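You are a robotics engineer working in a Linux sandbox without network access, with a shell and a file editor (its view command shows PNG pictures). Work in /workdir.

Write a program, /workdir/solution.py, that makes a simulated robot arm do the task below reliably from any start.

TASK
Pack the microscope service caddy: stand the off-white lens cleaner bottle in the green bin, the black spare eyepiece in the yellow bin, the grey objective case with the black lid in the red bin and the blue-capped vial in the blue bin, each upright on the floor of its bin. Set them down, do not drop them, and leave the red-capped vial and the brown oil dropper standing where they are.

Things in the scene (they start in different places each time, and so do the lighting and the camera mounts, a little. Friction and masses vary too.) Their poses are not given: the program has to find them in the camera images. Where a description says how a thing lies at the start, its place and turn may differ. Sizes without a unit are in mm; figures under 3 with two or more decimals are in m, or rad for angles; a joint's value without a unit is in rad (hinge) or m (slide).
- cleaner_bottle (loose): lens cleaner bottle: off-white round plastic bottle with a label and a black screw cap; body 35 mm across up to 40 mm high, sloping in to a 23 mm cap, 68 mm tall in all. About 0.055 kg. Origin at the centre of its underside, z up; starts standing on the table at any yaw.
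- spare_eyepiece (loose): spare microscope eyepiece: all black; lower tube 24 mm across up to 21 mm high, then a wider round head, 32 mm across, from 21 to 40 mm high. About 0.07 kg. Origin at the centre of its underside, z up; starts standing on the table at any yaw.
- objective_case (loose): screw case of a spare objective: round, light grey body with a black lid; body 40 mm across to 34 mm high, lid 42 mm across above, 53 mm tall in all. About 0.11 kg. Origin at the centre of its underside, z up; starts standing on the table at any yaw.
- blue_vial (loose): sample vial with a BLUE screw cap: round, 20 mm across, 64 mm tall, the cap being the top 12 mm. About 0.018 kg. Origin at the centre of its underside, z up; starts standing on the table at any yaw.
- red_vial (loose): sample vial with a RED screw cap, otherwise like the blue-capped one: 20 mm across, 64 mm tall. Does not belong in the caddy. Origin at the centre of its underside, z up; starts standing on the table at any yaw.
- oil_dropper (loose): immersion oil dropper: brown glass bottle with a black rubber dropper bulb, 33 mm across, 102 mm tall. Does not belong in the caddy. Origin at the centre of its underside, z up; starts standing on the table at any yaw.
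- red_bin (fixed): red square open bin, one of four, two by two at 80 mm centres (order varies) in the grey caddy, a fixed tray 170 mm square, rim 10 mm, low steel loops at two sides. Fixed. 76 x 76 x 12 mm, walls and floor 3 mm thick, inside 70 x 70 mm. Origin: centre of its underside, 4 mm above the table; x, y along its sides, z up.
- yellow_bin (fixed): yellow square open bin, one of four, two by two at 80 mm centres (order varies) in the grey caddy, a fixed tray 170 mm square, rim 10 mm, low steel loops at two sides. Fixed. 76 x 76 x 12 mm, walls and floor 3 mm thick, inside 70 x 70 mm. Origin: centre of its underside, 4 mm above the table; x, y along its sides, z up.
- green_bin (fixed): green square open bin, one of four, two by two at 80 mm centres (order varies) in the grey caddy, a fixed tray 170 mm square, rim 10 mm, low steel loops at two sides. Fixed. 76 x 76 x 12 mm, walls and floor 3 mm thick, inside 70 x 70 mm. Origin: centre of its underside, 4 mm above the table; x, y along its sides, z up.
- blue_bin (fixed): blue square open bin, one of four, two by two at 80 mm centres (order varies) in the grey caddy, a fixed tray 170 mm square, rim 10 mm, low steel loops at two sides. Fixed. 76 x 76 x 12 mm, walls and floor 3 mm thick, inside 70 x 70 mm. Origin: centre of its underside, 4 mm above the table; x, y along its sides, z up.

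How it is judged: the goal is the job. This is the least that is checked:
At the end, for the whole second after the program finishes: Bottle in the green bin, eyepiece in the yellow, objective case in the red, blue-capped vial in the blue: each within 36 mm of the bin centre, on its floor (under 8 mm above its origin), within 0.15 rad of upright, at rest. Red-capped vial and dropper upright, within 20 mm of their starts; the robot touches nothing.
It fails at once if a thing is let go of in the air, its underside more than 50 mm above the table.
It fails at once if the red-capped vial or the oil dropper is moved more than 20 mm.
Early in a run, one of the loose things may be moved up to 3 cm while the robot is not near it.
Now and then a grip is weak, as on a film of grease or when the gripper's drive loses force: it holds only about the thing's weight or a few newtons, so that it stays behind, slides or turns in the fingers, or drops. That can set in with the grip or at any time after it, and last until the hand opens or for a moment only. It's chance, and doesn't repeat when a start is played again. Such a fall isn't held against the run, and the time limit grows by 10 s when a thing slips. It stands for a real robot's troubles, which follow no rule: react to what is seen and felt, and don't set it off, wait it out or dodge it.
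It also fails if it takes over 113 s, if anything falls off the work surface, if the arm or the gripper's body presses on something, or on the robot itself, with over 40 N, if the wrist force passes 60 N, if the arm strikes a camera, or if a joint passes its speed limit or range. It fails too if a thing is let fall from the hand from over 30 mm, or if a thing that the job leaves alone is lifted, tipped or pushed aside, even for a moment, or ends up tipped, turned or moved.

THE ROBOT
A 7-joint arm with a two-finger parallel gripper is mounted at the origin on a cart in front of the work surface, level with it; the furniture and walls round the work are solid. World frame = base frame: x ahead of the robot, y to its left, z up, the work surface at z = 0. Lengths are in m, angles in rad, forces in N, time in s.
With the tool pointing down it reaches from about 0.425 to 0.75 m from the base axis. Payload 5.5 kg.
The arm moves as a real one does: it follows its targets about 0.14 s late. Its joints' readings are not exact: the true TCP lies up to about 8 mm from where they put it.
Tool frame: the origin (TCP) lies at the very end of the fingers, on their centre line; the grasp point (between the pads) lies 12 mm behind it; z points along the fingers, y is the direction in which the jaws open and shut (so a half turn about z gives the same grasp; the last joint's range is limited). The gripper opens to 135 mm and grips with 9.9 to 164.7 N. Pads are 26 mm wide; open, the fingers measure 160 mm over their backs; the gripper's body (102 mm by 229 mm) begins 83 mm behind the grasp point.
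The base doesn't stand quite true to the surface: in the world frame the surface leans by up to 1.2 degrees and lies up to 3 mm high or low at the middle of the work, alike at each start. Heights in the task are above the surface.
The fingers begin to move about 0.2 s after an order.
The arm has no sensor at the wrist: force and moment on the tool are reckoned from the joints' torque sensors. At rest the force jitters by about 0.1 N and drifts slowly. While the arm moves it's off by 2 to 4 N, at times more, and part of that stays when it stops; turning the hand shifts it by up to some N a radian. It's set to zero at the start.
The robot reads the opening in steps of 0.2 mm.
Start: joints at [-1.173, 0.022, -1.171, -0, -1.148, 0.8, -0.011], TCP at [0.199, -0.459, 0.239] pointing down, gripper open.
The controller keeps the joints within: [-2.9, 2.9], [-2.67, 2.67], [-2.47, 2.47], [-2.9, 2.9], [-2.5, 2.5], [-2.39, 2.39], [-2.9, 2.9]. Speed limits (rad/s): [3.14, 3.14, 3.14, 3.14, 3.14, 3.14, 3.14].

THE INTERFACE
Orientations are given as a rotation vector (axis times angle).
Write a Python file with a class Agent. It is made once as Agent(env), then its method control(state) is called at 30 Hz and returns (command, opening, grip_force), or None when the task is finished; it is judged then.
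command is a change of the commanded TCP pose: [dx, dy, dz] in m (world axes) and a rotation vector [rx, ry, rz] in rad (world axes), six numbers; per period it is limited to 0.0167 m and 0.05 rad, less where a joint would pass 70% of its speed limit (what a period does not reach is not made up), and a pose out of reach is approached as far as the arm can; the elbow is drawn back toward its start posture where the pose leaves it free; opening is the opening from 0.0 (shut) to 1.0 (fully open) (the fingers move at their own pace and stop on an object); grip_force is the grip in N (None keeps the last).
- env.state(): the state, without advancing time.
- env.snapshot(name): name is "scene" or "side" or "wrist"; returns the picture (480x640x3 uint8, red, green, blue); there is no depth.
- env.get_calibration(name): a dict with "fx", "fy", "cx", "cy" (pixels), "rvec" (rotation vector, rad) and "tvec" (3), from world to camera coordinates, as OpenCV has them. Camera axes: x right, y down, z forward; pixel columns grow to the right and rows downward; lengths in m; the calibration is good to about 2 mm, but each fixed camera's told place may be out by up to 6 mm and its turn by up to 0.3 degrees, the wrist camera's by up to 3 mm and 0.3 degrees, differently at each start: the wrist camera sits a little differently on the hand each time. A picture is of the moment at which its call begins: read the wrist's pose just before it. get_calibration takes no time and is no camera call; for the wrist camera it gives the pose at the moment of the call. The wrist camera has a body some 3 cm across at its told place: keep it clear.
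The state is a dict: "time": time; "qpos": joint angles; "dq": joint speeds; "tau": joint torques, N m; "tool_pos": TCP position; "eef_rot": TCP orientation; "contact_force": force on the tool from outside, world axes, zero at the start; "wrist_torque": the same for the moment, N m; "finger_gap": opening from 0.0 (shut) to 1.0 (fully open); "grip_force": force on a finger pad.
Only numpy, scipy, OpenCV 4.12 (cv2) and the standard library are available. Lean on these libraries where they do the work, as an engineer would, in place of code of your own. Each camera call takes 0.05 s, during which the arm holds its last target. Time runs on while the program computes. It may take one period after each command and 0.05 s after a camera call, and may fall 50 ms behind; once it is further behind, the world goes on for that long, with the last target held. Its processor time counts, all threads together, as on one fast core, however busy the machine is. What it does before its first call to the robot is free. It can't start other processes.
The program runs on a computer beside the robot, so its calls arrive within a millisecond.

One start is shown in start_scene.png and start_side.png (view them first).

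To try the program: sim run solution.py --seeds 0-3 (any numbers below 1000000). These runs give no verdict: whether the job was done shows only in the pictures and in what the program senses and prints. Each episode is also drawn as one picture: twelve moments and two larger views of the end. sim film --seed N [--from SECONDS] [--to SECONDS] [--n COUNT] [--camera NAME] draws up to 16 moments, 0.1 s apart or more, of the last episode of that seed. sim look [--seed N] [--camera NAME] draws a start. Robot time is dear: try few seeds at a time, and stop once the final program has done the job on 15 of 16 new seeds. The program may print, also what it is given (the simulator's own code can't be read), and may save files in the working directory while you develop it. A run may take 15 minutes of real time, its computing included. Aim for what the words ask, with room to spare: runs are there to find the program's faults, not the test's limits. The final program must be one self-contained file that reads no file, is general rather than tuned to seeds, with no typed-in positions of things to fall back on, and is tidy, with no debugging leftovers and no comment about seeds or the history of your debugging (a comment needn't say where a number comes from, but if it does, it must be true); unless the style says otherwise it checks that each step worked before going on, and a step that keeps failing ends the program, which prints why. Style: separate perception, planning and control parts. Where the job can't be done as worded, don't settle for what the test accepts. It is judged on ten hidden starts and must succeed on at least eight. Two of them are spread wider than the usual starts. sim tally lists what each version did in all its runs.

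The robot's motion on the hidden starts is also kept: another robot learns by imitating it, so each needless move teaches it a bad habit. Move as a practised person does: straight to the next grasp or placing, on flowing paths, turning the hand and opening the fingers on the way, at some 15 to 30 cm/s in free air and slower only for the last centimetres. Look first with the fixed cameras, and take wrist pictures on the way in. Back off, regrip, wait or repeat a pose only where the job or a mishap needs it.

View /workdir/start_scene.png

View /workdir/start_side.png

```bash
cd /workdir; ls -la; sim --help; sim run --help; sim look --help; sim film --help; nproc; python3 -V
```

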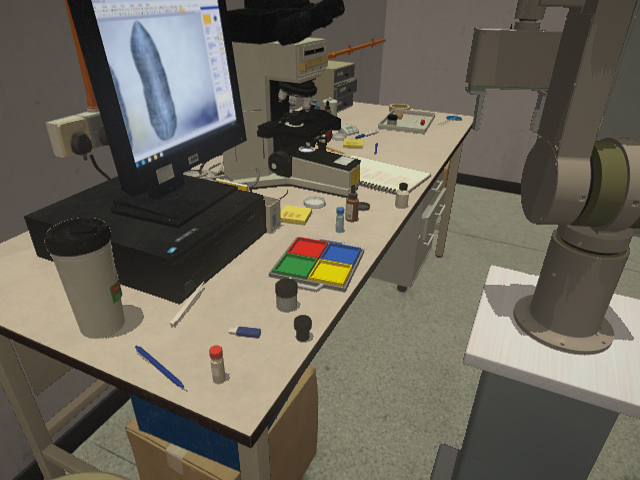

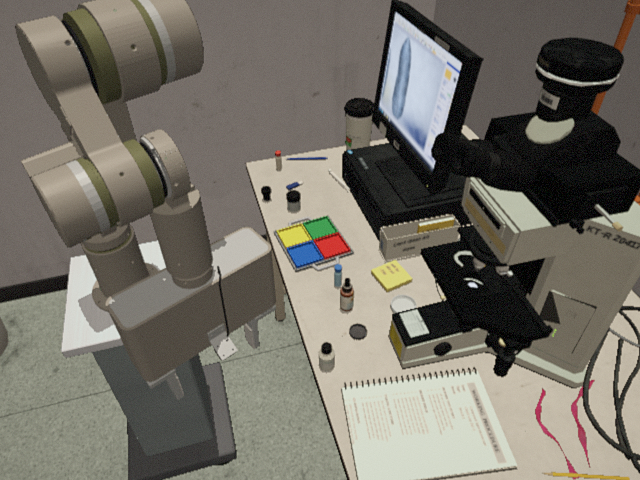

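```text
total 996
drwxr-xr-x  3 agent agent   4096 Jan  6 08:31 .
drwxr-xr-x 23 root  root    4096 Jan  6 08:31 ..
drwxr-xr-x  2 agent agent   4096 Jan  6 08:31 pics
-rw-r--r--  1 agent agent 447690 Jan  1  1970 start_scene.png
-rw-r--r--  1 agent agent 556625 Jan  1  1970 start_side.png
usage: sim [-h] {run,look,film,tally} ...

positional arguments:
  {run,look,film,tally}

options:
  -h, --help            show this help message and exit
usage: sim run [-h] [--seeds SEEDS] [--film] program

positional arguments:
  program

options:
  -h, --help     show this help message and exit
  --seeds SEEDS
  --film
usage: sim look [-h] [--seed SEED] [--camera CAMERA]

options:
  -h, --help       show this help message and exit
  --seed SEED
  --camera CAMERA
usage: sim film [-h] [--seed SEED] [--from START] [--to STOP] [--n N]
                [--camera CAMERA]

options:
  -h, --help       show this help message and exit
  --seed SEED
  --from START
  --to STOP
  --n N
  --camera CAMERA
4
Python 3.13.15
```

```bash
cd /workdir; for s in 1 2; do sim look --seed $s; done; sim look --seed 1 --camera wrist; ls -la pics; sim tally
mkdir -p data; cat > probe.py <<'E'
import numpy as np, cv2, pickle, time, os
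class Agent:
    def __init__(s, env):
        s.env=env
        d={'state':env.state()}
        for n in ('scene','side','wrist'):
            d[n]=(env.snapshot(n),env.get_calibration(n))
            print(n,d[n][1])
        print(d['state'])
        k=len(os.listdir('data'))
        pickle.dump(d,open(f'data/start_{k:03d}.pkl','wb'))
    def control(s,st): return None
E
sim run probe.py --seeds 0; ls data pics
```

```text
picture: /workdir/pics/look_1.png
picture: /workdir/pics/look_2.png
picture: /workdir/pics/look_3.png
total 1376
drwxr-xr-x 2 agent agent   4096 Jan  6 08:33 .
drwxr-xr-x 3 agent agent   4096 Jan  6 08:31 ..
-rw-r--r-- 1 agent agent 453168 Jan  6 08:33 look_1.png
-rw-r--r-- 1 agent agent 462966 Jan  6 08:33 look_2.png
-rw-r--r-- 1 agent agent 476030 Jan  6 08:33 look_3.png
no runs yet
seed 0: ran (1.45 s)
  peaks (forces smoothed over 0.04 s; joint_speed as a share of its limit): {'wrist_N': 0.04, 'joint_speed': 0.0}
  printed:
    scene {'fx': 460.96206169813394, 'fy': 460.96206169813394, 'cx': 318.6016792003858, 'cy': 246.21185457032985, 'rvec': array([ 0.55013924, -2.50222645,  1.41577386]), 'tvec': array([0.44872866, 0.13241642, 0.86299365])}
    side {'fx': 508.6752432403632, 'fy': 508.6752432403632, 'cx': 314.3242606389726, 'cy': 234.13688094865398, 'rvec': array([ 2.28288331, -0.34594315,  0.10524437]), 'tvec': array([-0.48069866,  0.14355042,  1.29478794])}
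    wrist {'fx': 397.49019685462406, 'fy': 397.49019685462406, 'cx': 318.62928324418044, 'cy': 232.75931235815023, 'rvec': array([-2.79687324, -0.57899583, -0.08432149]), 'tvec': array([-0.02042169, -0.51582564,  0.29769201])}
    {'time': 0.0, 'qpos': array([-1.17341518e+00,  2.29767343e-02, -1.17156513e+00,  6.61075141e-05,
           -1.14814364e+00,  8.00185756e-01, -1.13906241e-02]), 'dq': array([-0.00278964, -0.00115232, -0.00223001, -0.00011183,  0.00078385,
            0.0038076 ,  0.00034883]), 'tau': array([ 7.78691322e-01, -5.29650027e+01,  3.96746337e+01, -1.49169253e+00,
            3.98503993e+00,  2.80830473e-02,  1.73541849e-02]), 'tool_pos': array([ 0.19863237, -0.45847153,  0.23796687]), 'eef_rot': array([-1.72373174e+00, -2.62524355e+00, -1.20113265e-03]), 'contact_force': array([0., 0., 0.]), 'wrist_torque': array([-0.00268271, -0.00173528, -0.00403522]), 'grip_force': 0.0, 'finger_gap': 1.0002811482687186}
1 run
data:
start_000.pkl

pics:
look_1.png
look_2.png
look_3.png
```

View /workdir/pics/look_1.png

View /workdir/pics/look_2.png

View /workdir/pics/look_3.png

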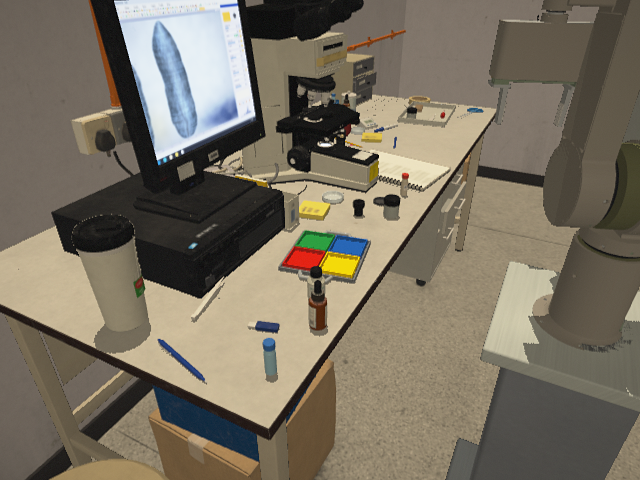

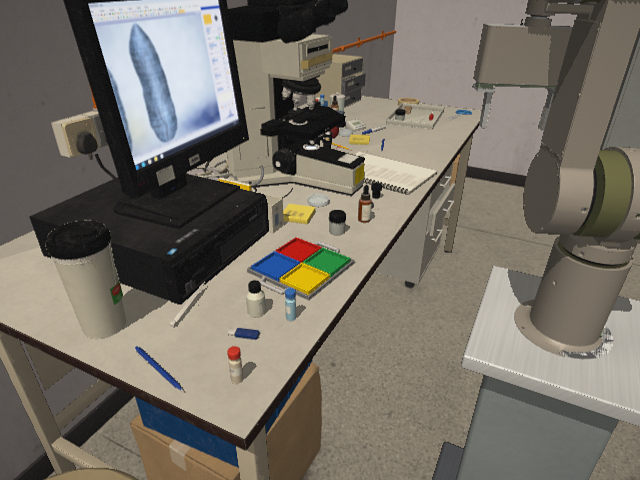

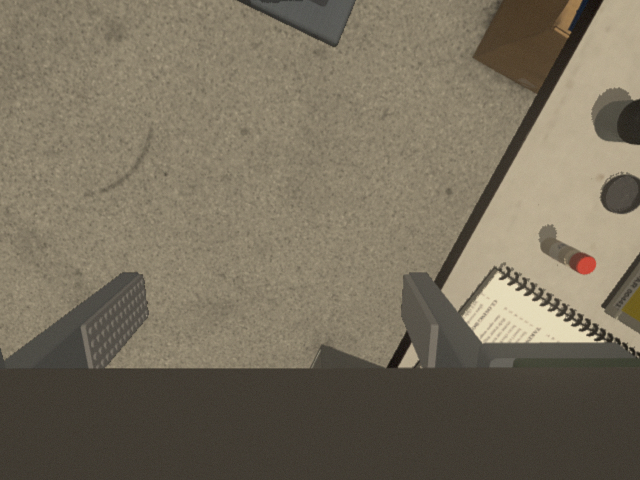

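```bash
cd /workdir; sed -i '/print/d' probe.py; sim run probe.py --seeds 1-15 | grep -c ran; ls data
cat > common.py <<'E'
import numpy as np, cv2, pickle, glob
from scipy.spatial.transform import Rotation as Rot
def load(k): return pickle.load(open(f'data/start_{k:03d}.pkl','rb'))
def proj(c,P):
    R=Rot.from_rotvec(c['rvec']).as_matrix(); q=np.asarray(P)@R.T+c['tvec']
    return np.stack([c['fx']*q[...,0]/q[...,2]+c['cx'],c['fy']*q[...,1]/q[...,2]+c['cy']],-1)
def centre(c):
    R=Rot.from_rotvec(c['rvec']).as_matrix(); return -R.T@c['tvec']
def back(c,uv,z=0):
    R=Rot.from_rotvec(c['rvec']).as_matrix(); C=centre(c)
    d=R.T@np.array([(uv[0]-c['cx'])/c['fx'],(uv[1]-c['cy'])/c['fy'],1]); return C+d*(z-C[2])/d[2]
def ortho(img,c,z=0,x=(0.3,0.9),y=(-0.5,0.6),r=0.001):
    X,Y=np.meshgrid(np.arange(x[1],x[0],-r),np.arange(y[1],y[0],-r),indexing='ij')
    uv=proj(c,np.stack([X,Y,0*X+z],-1)).astype(np.float32)
    return cv2.remap(img,uv[...,0],uv[...,1],cv2.INTER_CUBIC)
def save(n,im): cv2.imwrite(n,im[...,::-1])
E
python3 -c "
from common import *
for k in range(16):
    d=load(k); s=d['state']
    R=Rot.from_rotvec(s['eef_rot']).as_matrix(); c=d['wrist'][1]
    Rc=Rot.from_rotvec(c['rvec']).as_matrix()
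    print(k,centre(d['scene'][1]).round(3),centre(d['side'][1]).round(3),(R.T@(centre(c)-s['tool_pos'])).round(4),(R.T@Rc.T)[:,2].round(3),(R.T@Rc.T)[:,0].round(3), round(c['fx'],1))
print(R)
d=load(0)
o=[ortho(*d[n]) for n in ('scene','side')]
for im in o:
    for i in range(0,600,100): cv2.line(im,(0,i),(1100,i),(255,0,255)); cv2.putText(im,'%.1f'%(0.9-i/1000),(0,i+14),0,.5,(255,255,0))
    for i in range(0,1100,100): cv2.line(im,(i,0),(i,600),(255,0,255)); cv2.putText(im,'%.1f'%(0.6-i/1000),(i,590),0,.5,(255,255,0))
save('pics/o.png',np.vstack(o))
save('pics/a.png',np.vstack([np.hstack([cv2.resize(load(4*i+j)['scene'][0][160:410,180:450],None,fx=1.7,fy=1.7) for j in range(4)]) for i in range(4)]))
save('pics/b.png',np.vstack([np.hstack([cv2.resize(load(4*i+j)['side'][0][130:400,210:450],None,fx=1.7,fy=1.7) for j in range(4)]) for i in range(4)]))
"
```

View /workdir/pics/o.png

View /workdir/pics/a.png

View /workdir/pics/b.png

```text
15
start_000.pkl
start_001.pkl
start_002.pkl
start_003.pkl
start_004.pkl
start_005.pkl
start_006.pkl
start_007.pkl
start_008.pkl
start_009.pkl
start_010.pkl
start_011.pkl
start_012.pkl
start_013.pkl
start_014.pkl
start_015.pkl
0 [0.123 0.798 0.559] [ 0.251 -0.973  0.958] [ 0.0908  0.0203 -0.1948] [-0.287 -0.     0.958] [-0.001  1.     0.   ] 397.5
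1 [0.14  0.816 0.561] [ 0.269 -0.968  0.981] [ 0.0908  0.0203 -0.1948] [-0.287 -0.     0.958] [-0.001  1.     0.   ] 397.5
2 [0.119 0.797 0.567] [ 0.274 -0.973  0.976] [ 0.0908  0.0203 -0.1948] [-0.287 -0.     0.958] [-0.001  1.     0.   ] 397.5
3 [0.129 0.809 0.571] [ 0.251 -0.975  0.973] [ 0.0908  0.0203 -0.1948] [-0.287 -0.     0.958] [-0.001  1.     0.   ] 397.5
4 [0.135 0.82  0.583] [ 0.258 -0.966  0.982] [ 0.0908  0.0203 -0.1948] [-0.287 -0.     0.958] [-0.001  1.     0.   ] 397.5
5 [0.142 0.826 0.583] [ 0.254 -0.978  0.983] [ 0.0908  0.0203 -0.1948] [-0.287 -0.     0.958] [-0.001  1.     0.   ] 397.5
6 [0.13  0.825 0.56 ] [ 0.28  -0.978  0.967] [ 0.0908  0.0203 -0.1948] [-0.287 -0.     0.958] [-0.001  1.     0.   ] 397.5
7 [0.109 0.804 0.556] [ 0.253 -0.992  0.953] [ 0.0908  0.0203 -0.1948] [-0.287 -0.     0.958] [-0.001  1.     0.   ] 397.5
8 [0.109 0.817 0.579] [ 0.28  -0.965  0.975] [ 0.0908  0.0203 -0.1948] [-0.287 -0.     0.958] [-0.001  1.     0.   ] 397.5
9 [0.11  0.819 0.558] [ 0.266 -0.953  0.958] [ 0.0908  0.0203 -0.1948] [-0.287 -0.     0.958] [-0.001  1.     0.   ] 397.5
10 [0.12  0.83  0.559] [ 0.27  -0.993  0.965] [ 0.0908  0.0203 -0.1948] [-0.287 -0.     0.958] [-0.001  1.     0.   ] 397.5
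11 [0.111 0.822 0.58 ] [ 0.257 -0.975  0.963] [ 0.0908  0.0203 -0.1948] [-0.287 -0.     0.958] [-0.001  1.     0.   ] 397.5
12 [0.14  0.813 0.574] [ 0.274 -0.984  0.978] [ 0.0908  0.0203 -0.1948] [-0.287 -0.     0.958] [-0.001  1.     0.   ] 397.5
13 [0.129 0.813 0.557] [ 0.284 -0.959  0.962] [ 0.0908  0.0203 -0.1948] [-0.287 -0.     0.958] [-0.001  1.     0.   ] 397.5
14 [0.128 0.816 0.561] [ 0.278 -0.991  0.962] [ 0.0908  0.0203 -0.1948] [-0.287 -0.     0.958] [-0.001  1.     0.   ] 397.5
15 [0.105 0.811 0.556] [ 0.284 -0.99   0.976] [ 0.0908  0.0203 -0.1948] [-0.287 -0.     0.958] [-0.001  1.     0.   ] 397.5
[[-3.97511708e-01  9.17596993e-01 -4.48394594e-04]
 [ 9.17596171e-01  3.97511953e-01  1.23020313e-03]
 [ 1.30707290e-03  7.75749835e-05 -9.99999143e-01]]
```

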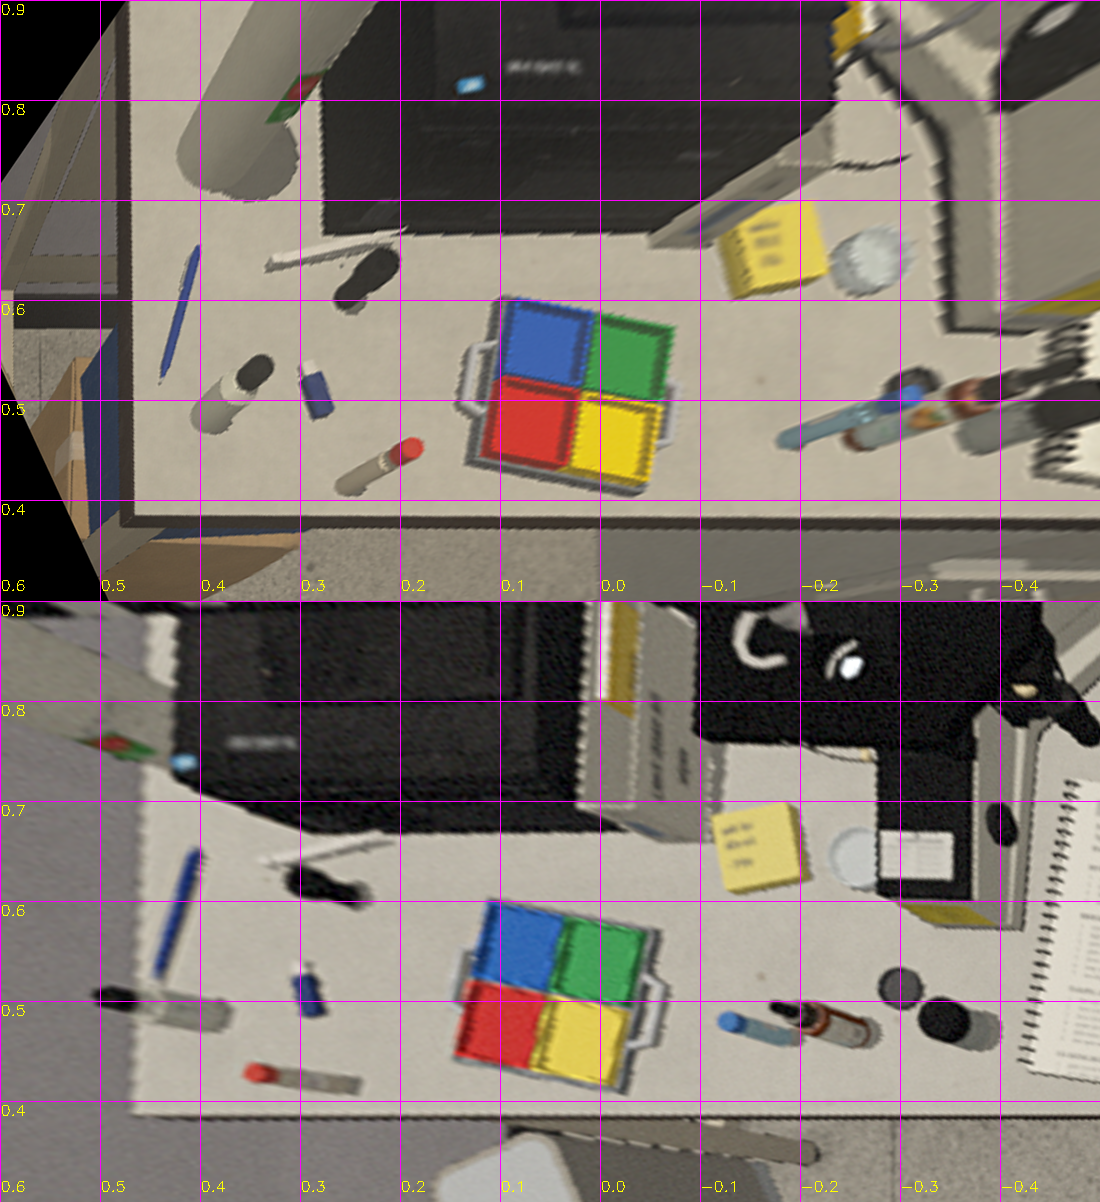

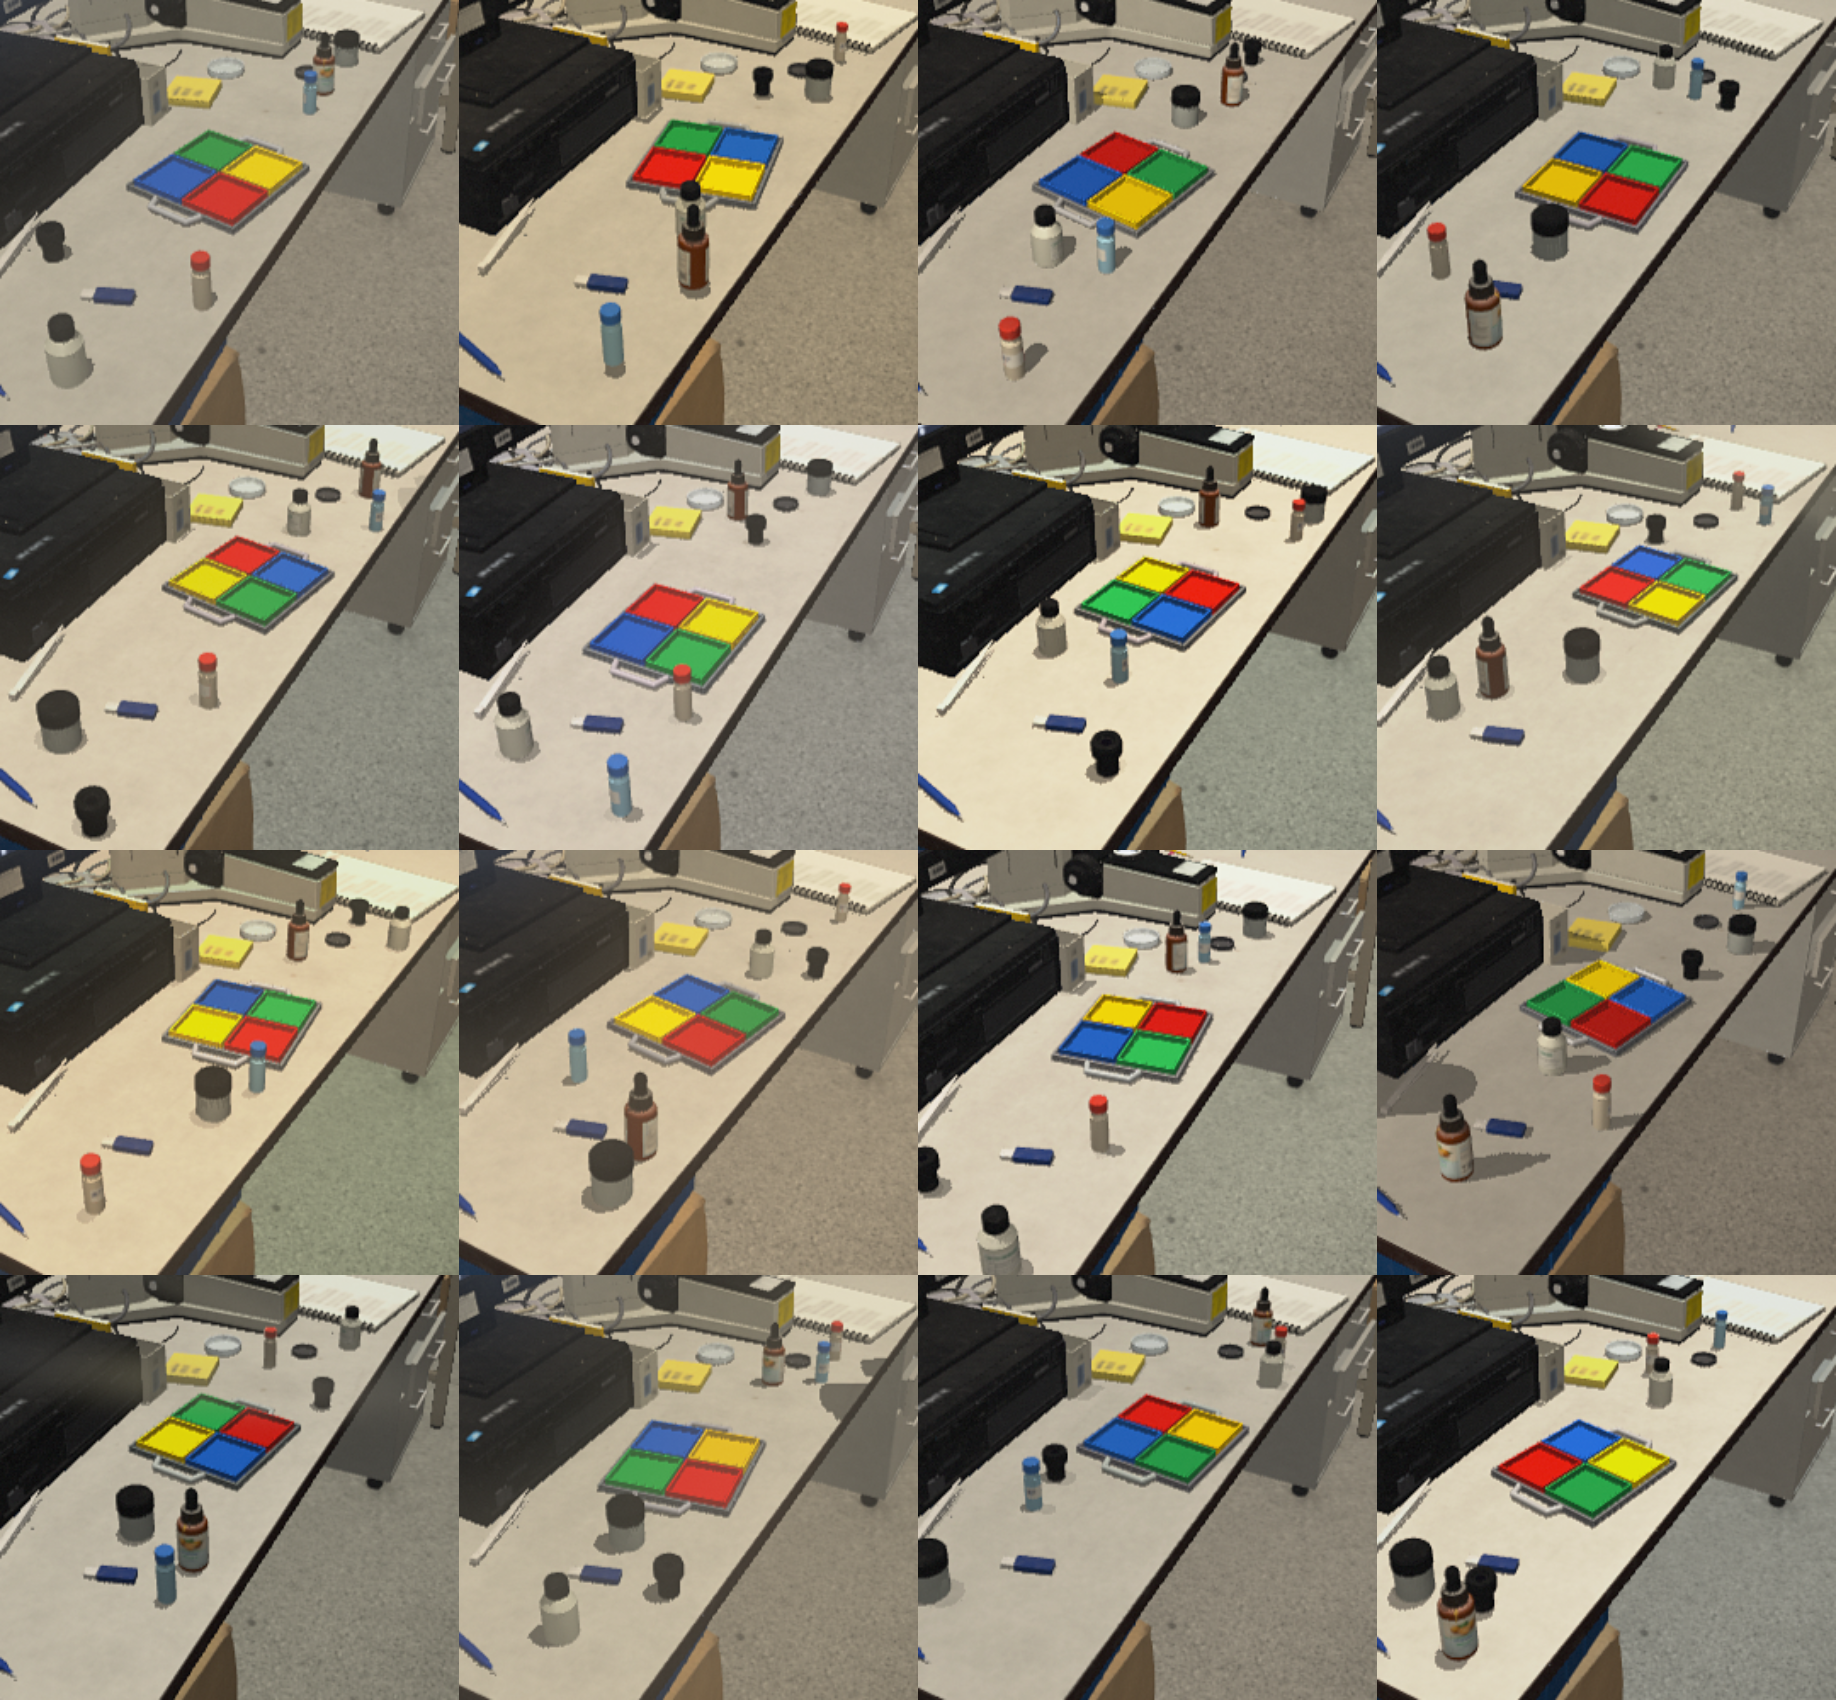

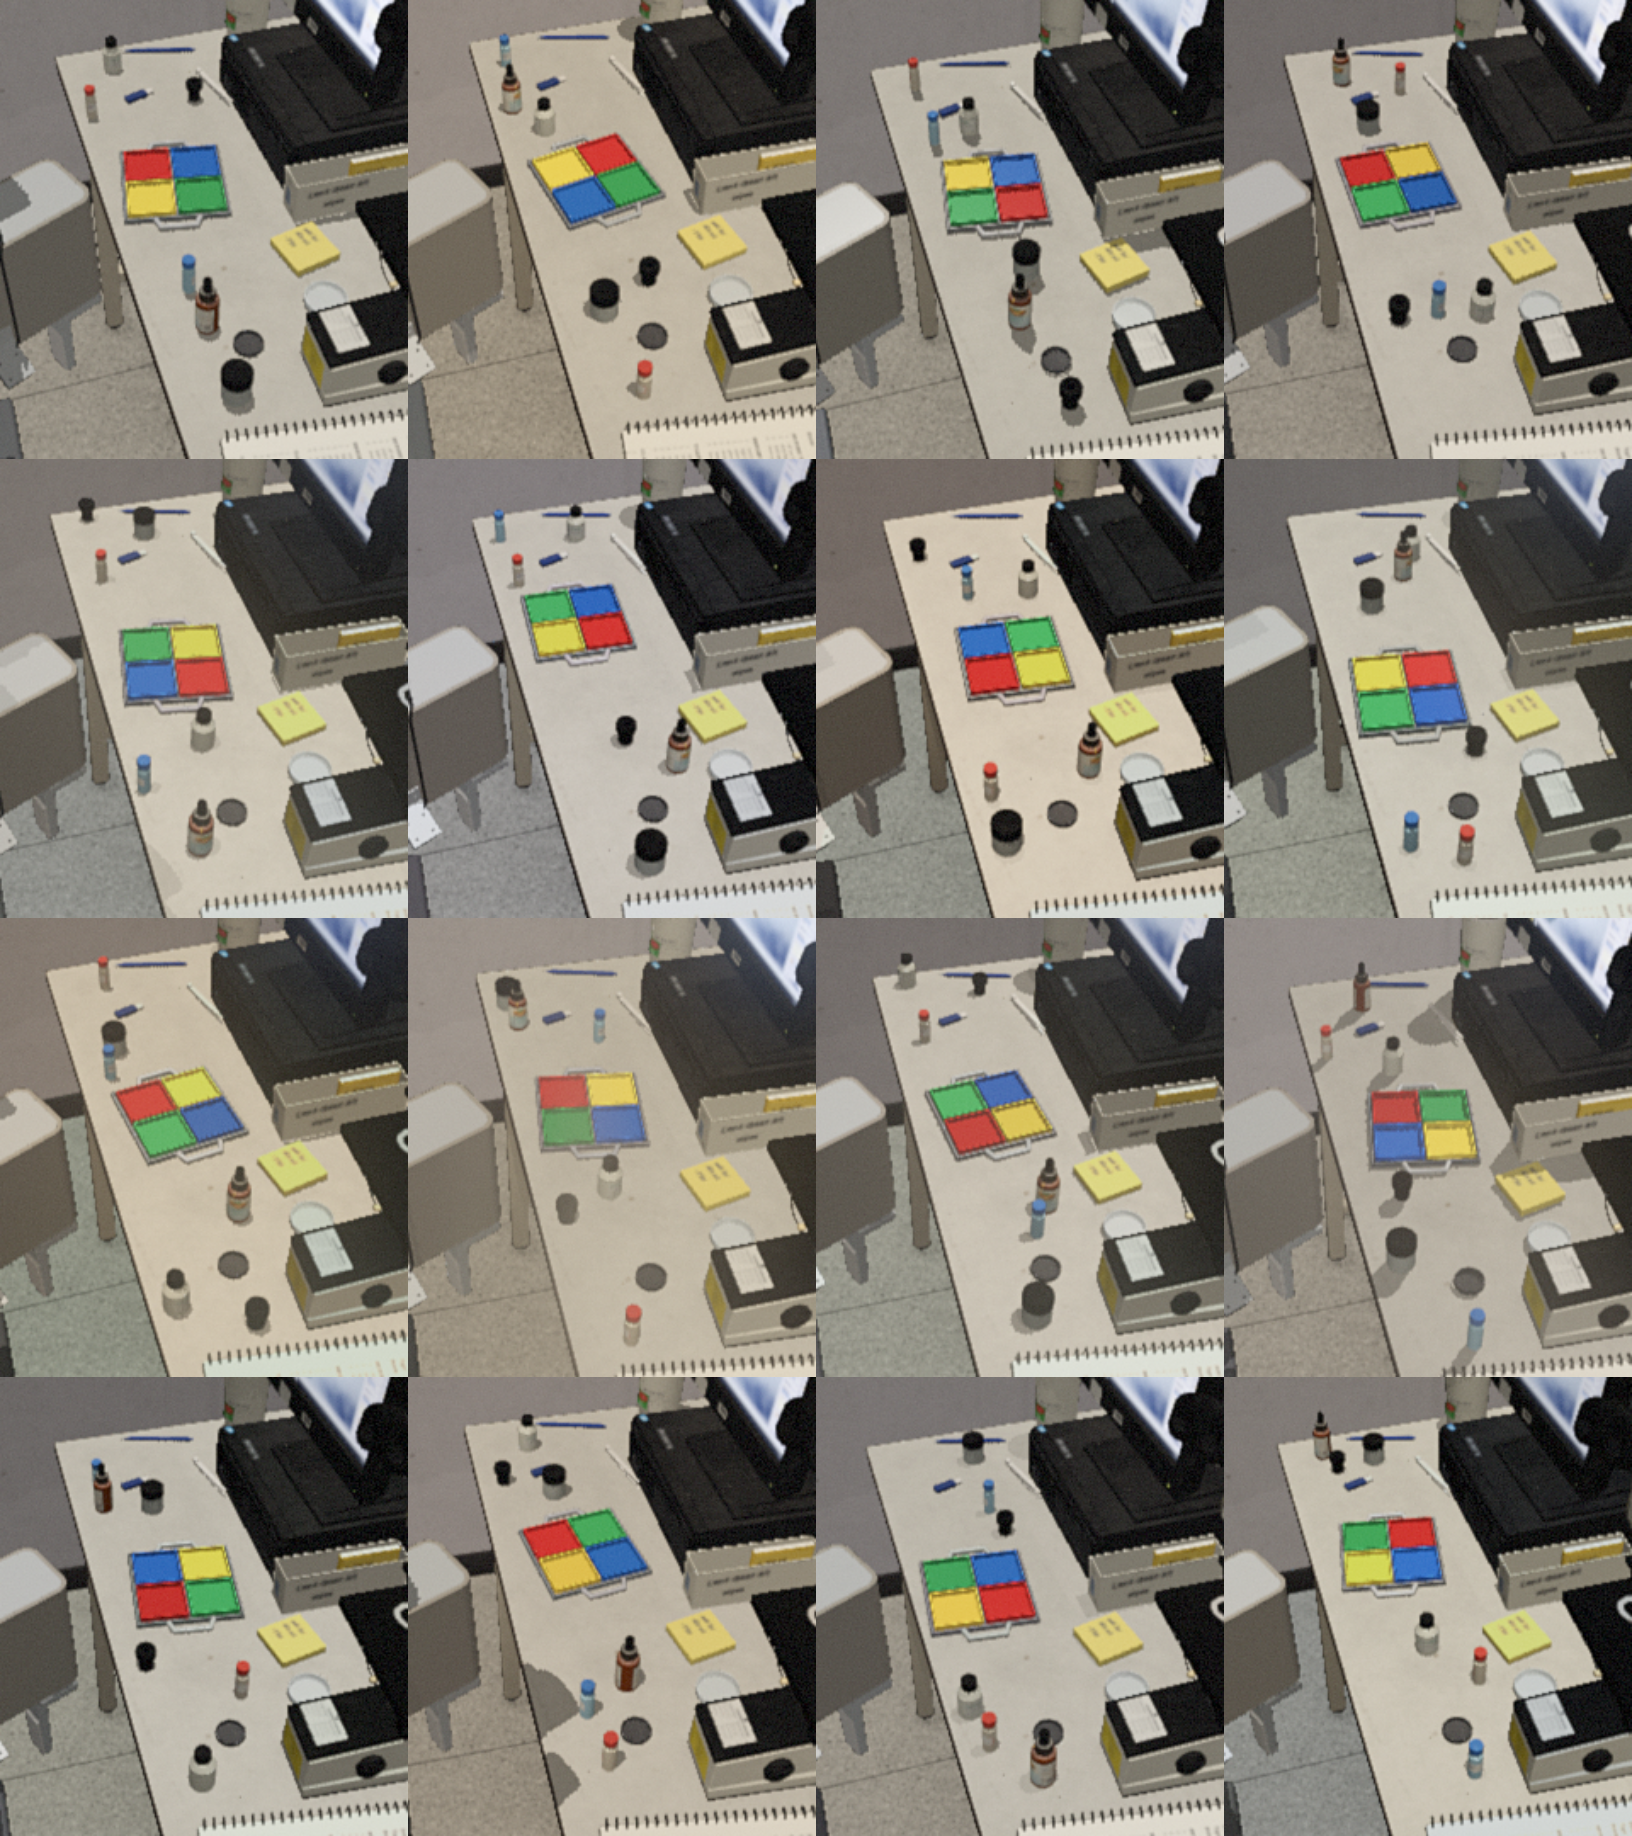

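```bash
cd /workdir; python3 -c "
from common import *
d=load(6)
def grid(im,x0,y0,x1,y1,f=3):
    im=(255*(im/255.)**0.6).astype(np.uint8)
    o=cv2.resize(im[y0:y1,x0:x1],None,fx=f,fy=f,interpolation=cv2.INTER_CUBIC)
    for x in range(x0,x1,20): cv2.line(o,((x-x0)*f,0),((x-x0)*f,8),(255,0,255)); cv2.putText(o,str(x),((x-x0)*f,20),0,.4,(255,255,0))
    for y in range(y0,y1,20): cv2.line(o,(0,(y-y0)*f),(8,(y-y0)*f),(255,0,255)); cv2.putText(o,str(y),(10,(y-y0)*f+4),0,.4,(255,255,0))
    return o
save('pics/a.png',grid(d['scene'][0],0,0,560,360))
save('pics/b.png',grid(d['side'][0],80,0,640,420))
"
```

View /workdir/pics/a.png

View /workdir/pics/b.png

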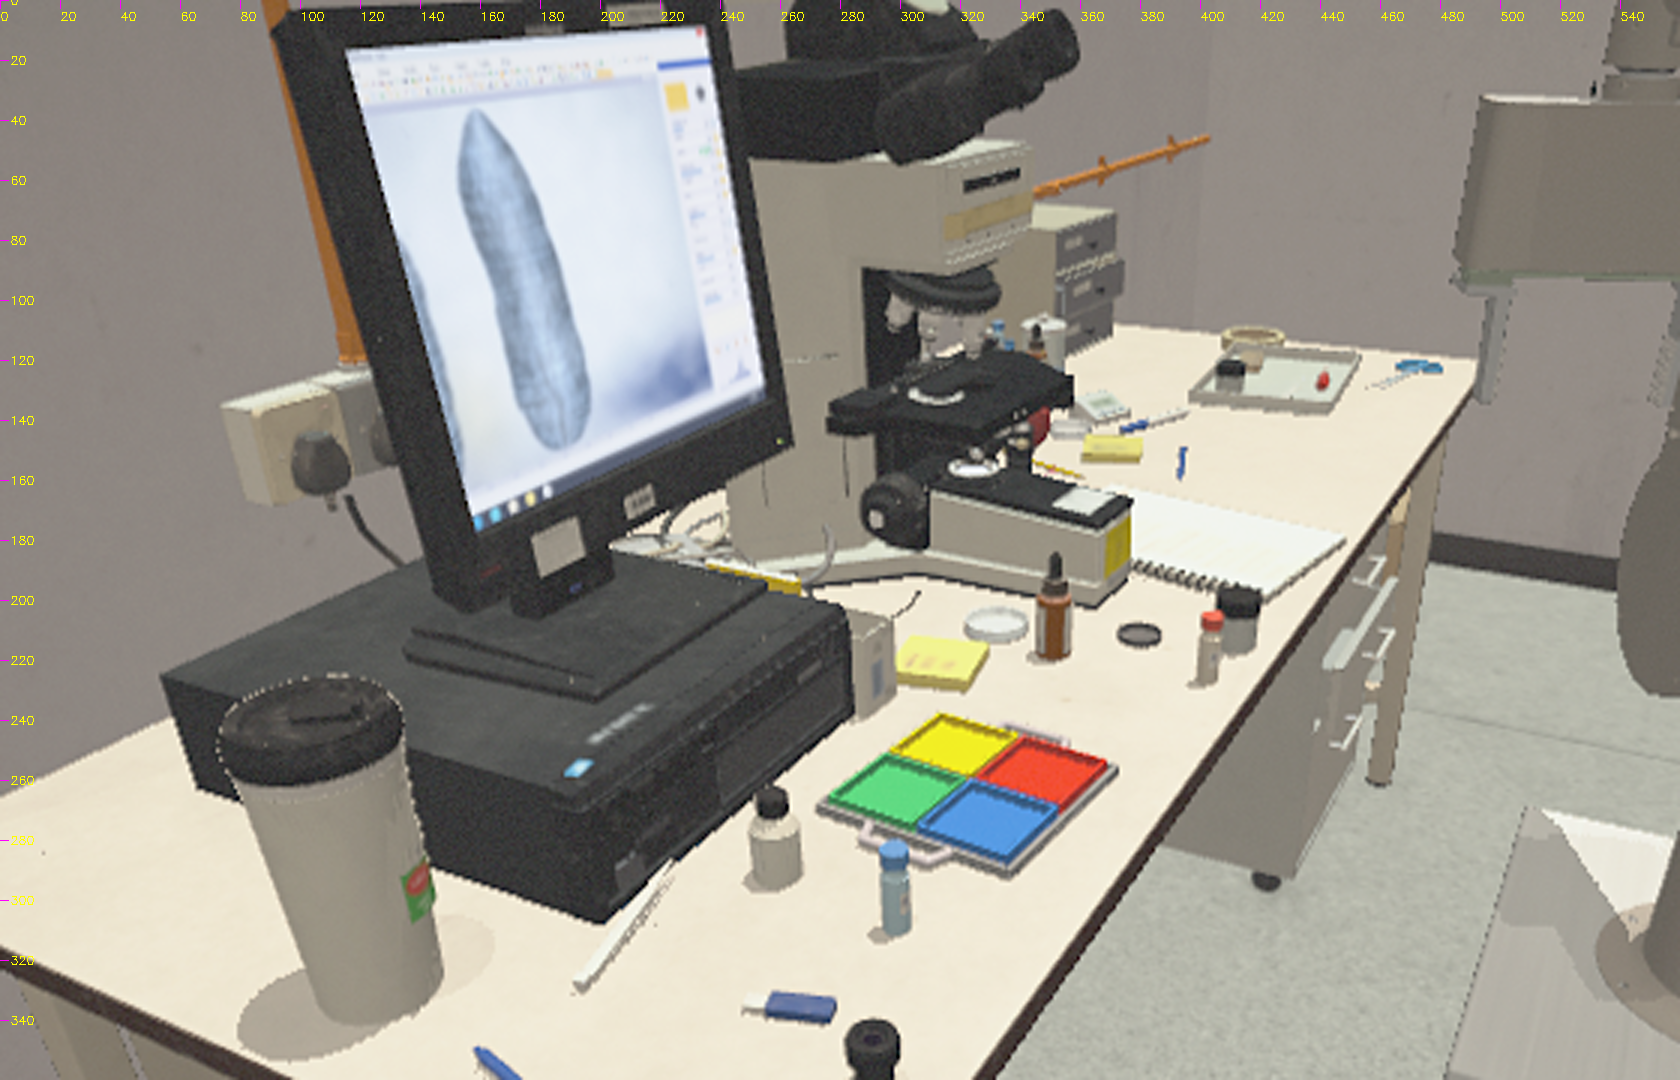

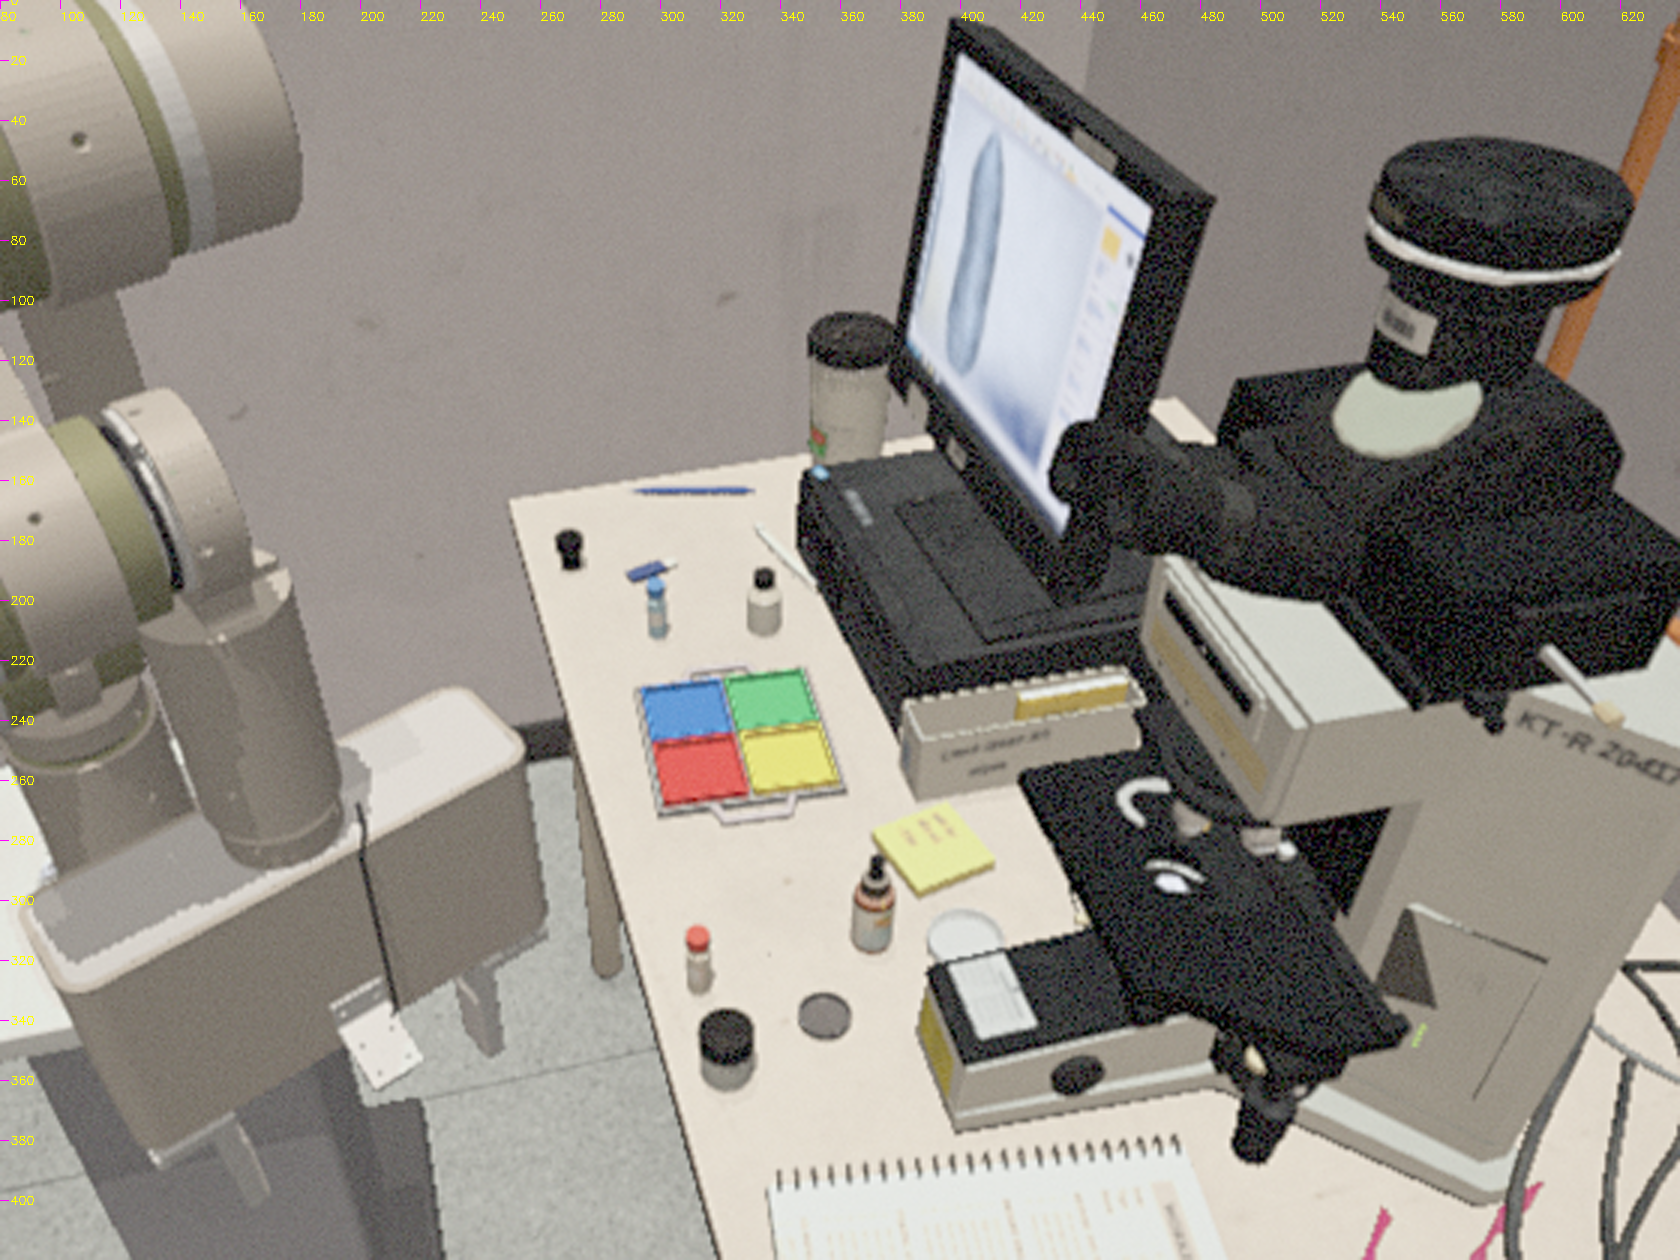

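```bash
cd /workdir; cat >> common.py <<'E'
def tri(obs):
    A=np.zeros((3,3));b=np.zeros(3)
    for c,uv in obs:
        C=centre(c); d=back(c,uv,-1)-C; d/=np.linalg.norm(d); M=np.eye(3)-np.outer(d,d); A+=M;b+=M@C
    P=np.linalg.solve(A,b); return P,[np.linalg.norm(proj(c,P)-uv).round(1) for c,uv in obs]
E
python3 -c "
from common import *
np.set_printoptions(precision=3,suppress=True)
d=load(6); a=d['scene'][1]; b=d['side'][1]
for n,p,q in [('pc top L',(578,805),(805,472)),('pc top R',(840,605),(915,668)),('mon BR',(792,445),(1075,595)),('mon screen BL',(478,533),(910,345)),('mon screen TL',(347,50),(960,55)),('mon screen TR',(706,27),(1152,210)),
('mic base top L',(1103,528),(930,970)),('mic base top R',(1132,497),(965,1062)),('mic base bot R',(1128,575),(958,1130)),('stage L',(975,425),(1020,775)),('stage R',(1072,378),(1135,1005)),('head L top',(935,168),(1165,560)),('head R top',(1030,145),(1310,725)),('head R bot',(1030,240),(1270,822)),
('eyep L',(1020,65),(1075,445)),('eyep R',(1060,35),(1075,480)),('cup',(312,712),(850,328)),('box',(893,618),(905,712)),('table c',(1,1),(510,500))]:
    print(n,*tri([(a,np.array(p)/3),(b,np.array(q)/3+[80,0])]))
s=d['state'];R=Rot.from_rotvec(s['eef_rot']).as_matrix()
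# rays of bracket in tool frame
for q in [(330,1005),(385,980),(420,1057),(380,1088),(160,1165),(545,935),(265,1200),(495,1055)]:
    C=centre(b);D=back(b,np.array(q)/3+[80,0])-C
    C=R.T@(C-s['tool_pos']);D=R.T@D
    print(q,[C+D*(x-C[0])/D[0] for x in (-0.013,-0.045,-0.08)])
"
```

```text
pc top L [0.676 0.284 0.098] [np.float64(0.7), np.float64(0.4)]
pc top R [ 0.68  -0.04   0.104] [np.float64(1.5), np.float64(1.4)]
mon BR [ 0.776 -0.112  0.207] [np.float64(2.1), np.float64(2.2)]
mon screen BL [0.766 0.244 0.248] [np.float64(0.7), np.float64(0.4)]
mon screen TL [0.797 0.247 0.513] [np.float64(1.0), np.float64(0.6)]
mon screen TR [ 0.807 -0.082  0.515] [np.float64(0.2), np.float64(0.2)]
mic base top L [ 0.579 -0.344  0.089] [np.float64(0.0), np.float64(0.0)]
mic base top R [ 0.577 -0.425  0.093] [np.float64(1.4), np.float64(2.1)]
mic base bot R [ 0.577 -0.426  0.01 ] [np.float64(0.8), np.float64(1.2)]
stage L [ 0.673 -0.267  0.192] [np.float64(2.1), np.float64(2.6)]
stage R [ 0.665 -0.471  0.187] [np.float64(2.3), np.float64(3.7)]
head L top [ 0.732 -0.3    0.397] [np.float64(2.9), np.float64(3.9)]
head R top [ 0.725 -0.471  0.405] [np.float64(0.6), np.float64(1.0)]
head R bot [ 0.722 -0.465  0.322] [np.float64(0.6), np.float64(1.0)]
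eyep L [ 0.657 -0.296  0.485] [np.float64(0.1), np.float64(0.1)]
eyep R [ 0.638 -0.342  0.501] [np.float64(3.0), np.float64(4.3)]
cup [0.757 0.391 0.193] [np.float64(0.4), np.float64(0.2)]
box [ 0.656 -0.076  0.086] [np.float64(0.2), np.float64(0.2)]
table c [0.465 0.433 0.332] [np.float64(300.4), np.float64(93.6)]
(330, 1005) [array([-0.013, -0.01 , -0.115]), array([-0.045, -0.018, -0.155]), array([-0.08 , -0.027, -0.198])]
(385, 980) [array([-0.013,  0.02 , -0.11 ]), array([-0.045,  0.01 , -0.15 ]), array([-0.08 , -0.001, -0.194])]
(420, 1057) [array([-0.013,  0.027, -0.037]), array([-0.045,  0.017, -0.082]), array([-0.08 ,  0.006, -0.131])]
(380, 1088) [array([-0.013,  0.002, -0.032]), array([-0.045, -0.007, -0.077]), array([-0.08 , -0.017, -0.126])]
(160, 1165) [array([-0.013, -0.112, -0.072]), array([-0.045, -0.113, -0.115]), array([-0.08 , -0.115, -0.161])]
(545, 935) [array([-0.013,  0.113, -0.075]), array([-0.045,  0.097, -0.117]), array([-0.08 ,  0.08 , -0.163])]
(265, 1200) [array([-0.013, -0.074,  0.001]), array([-0.045, -0.078, -0.046]), array([-0.08 , -0.082, -0.098])]
(495, 1055) [array([-0.013,  0.07 , -0.001]), array([-0.045,  0.057, -0.048]), array([-0.08 ,  0.043, -0.099])]
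```

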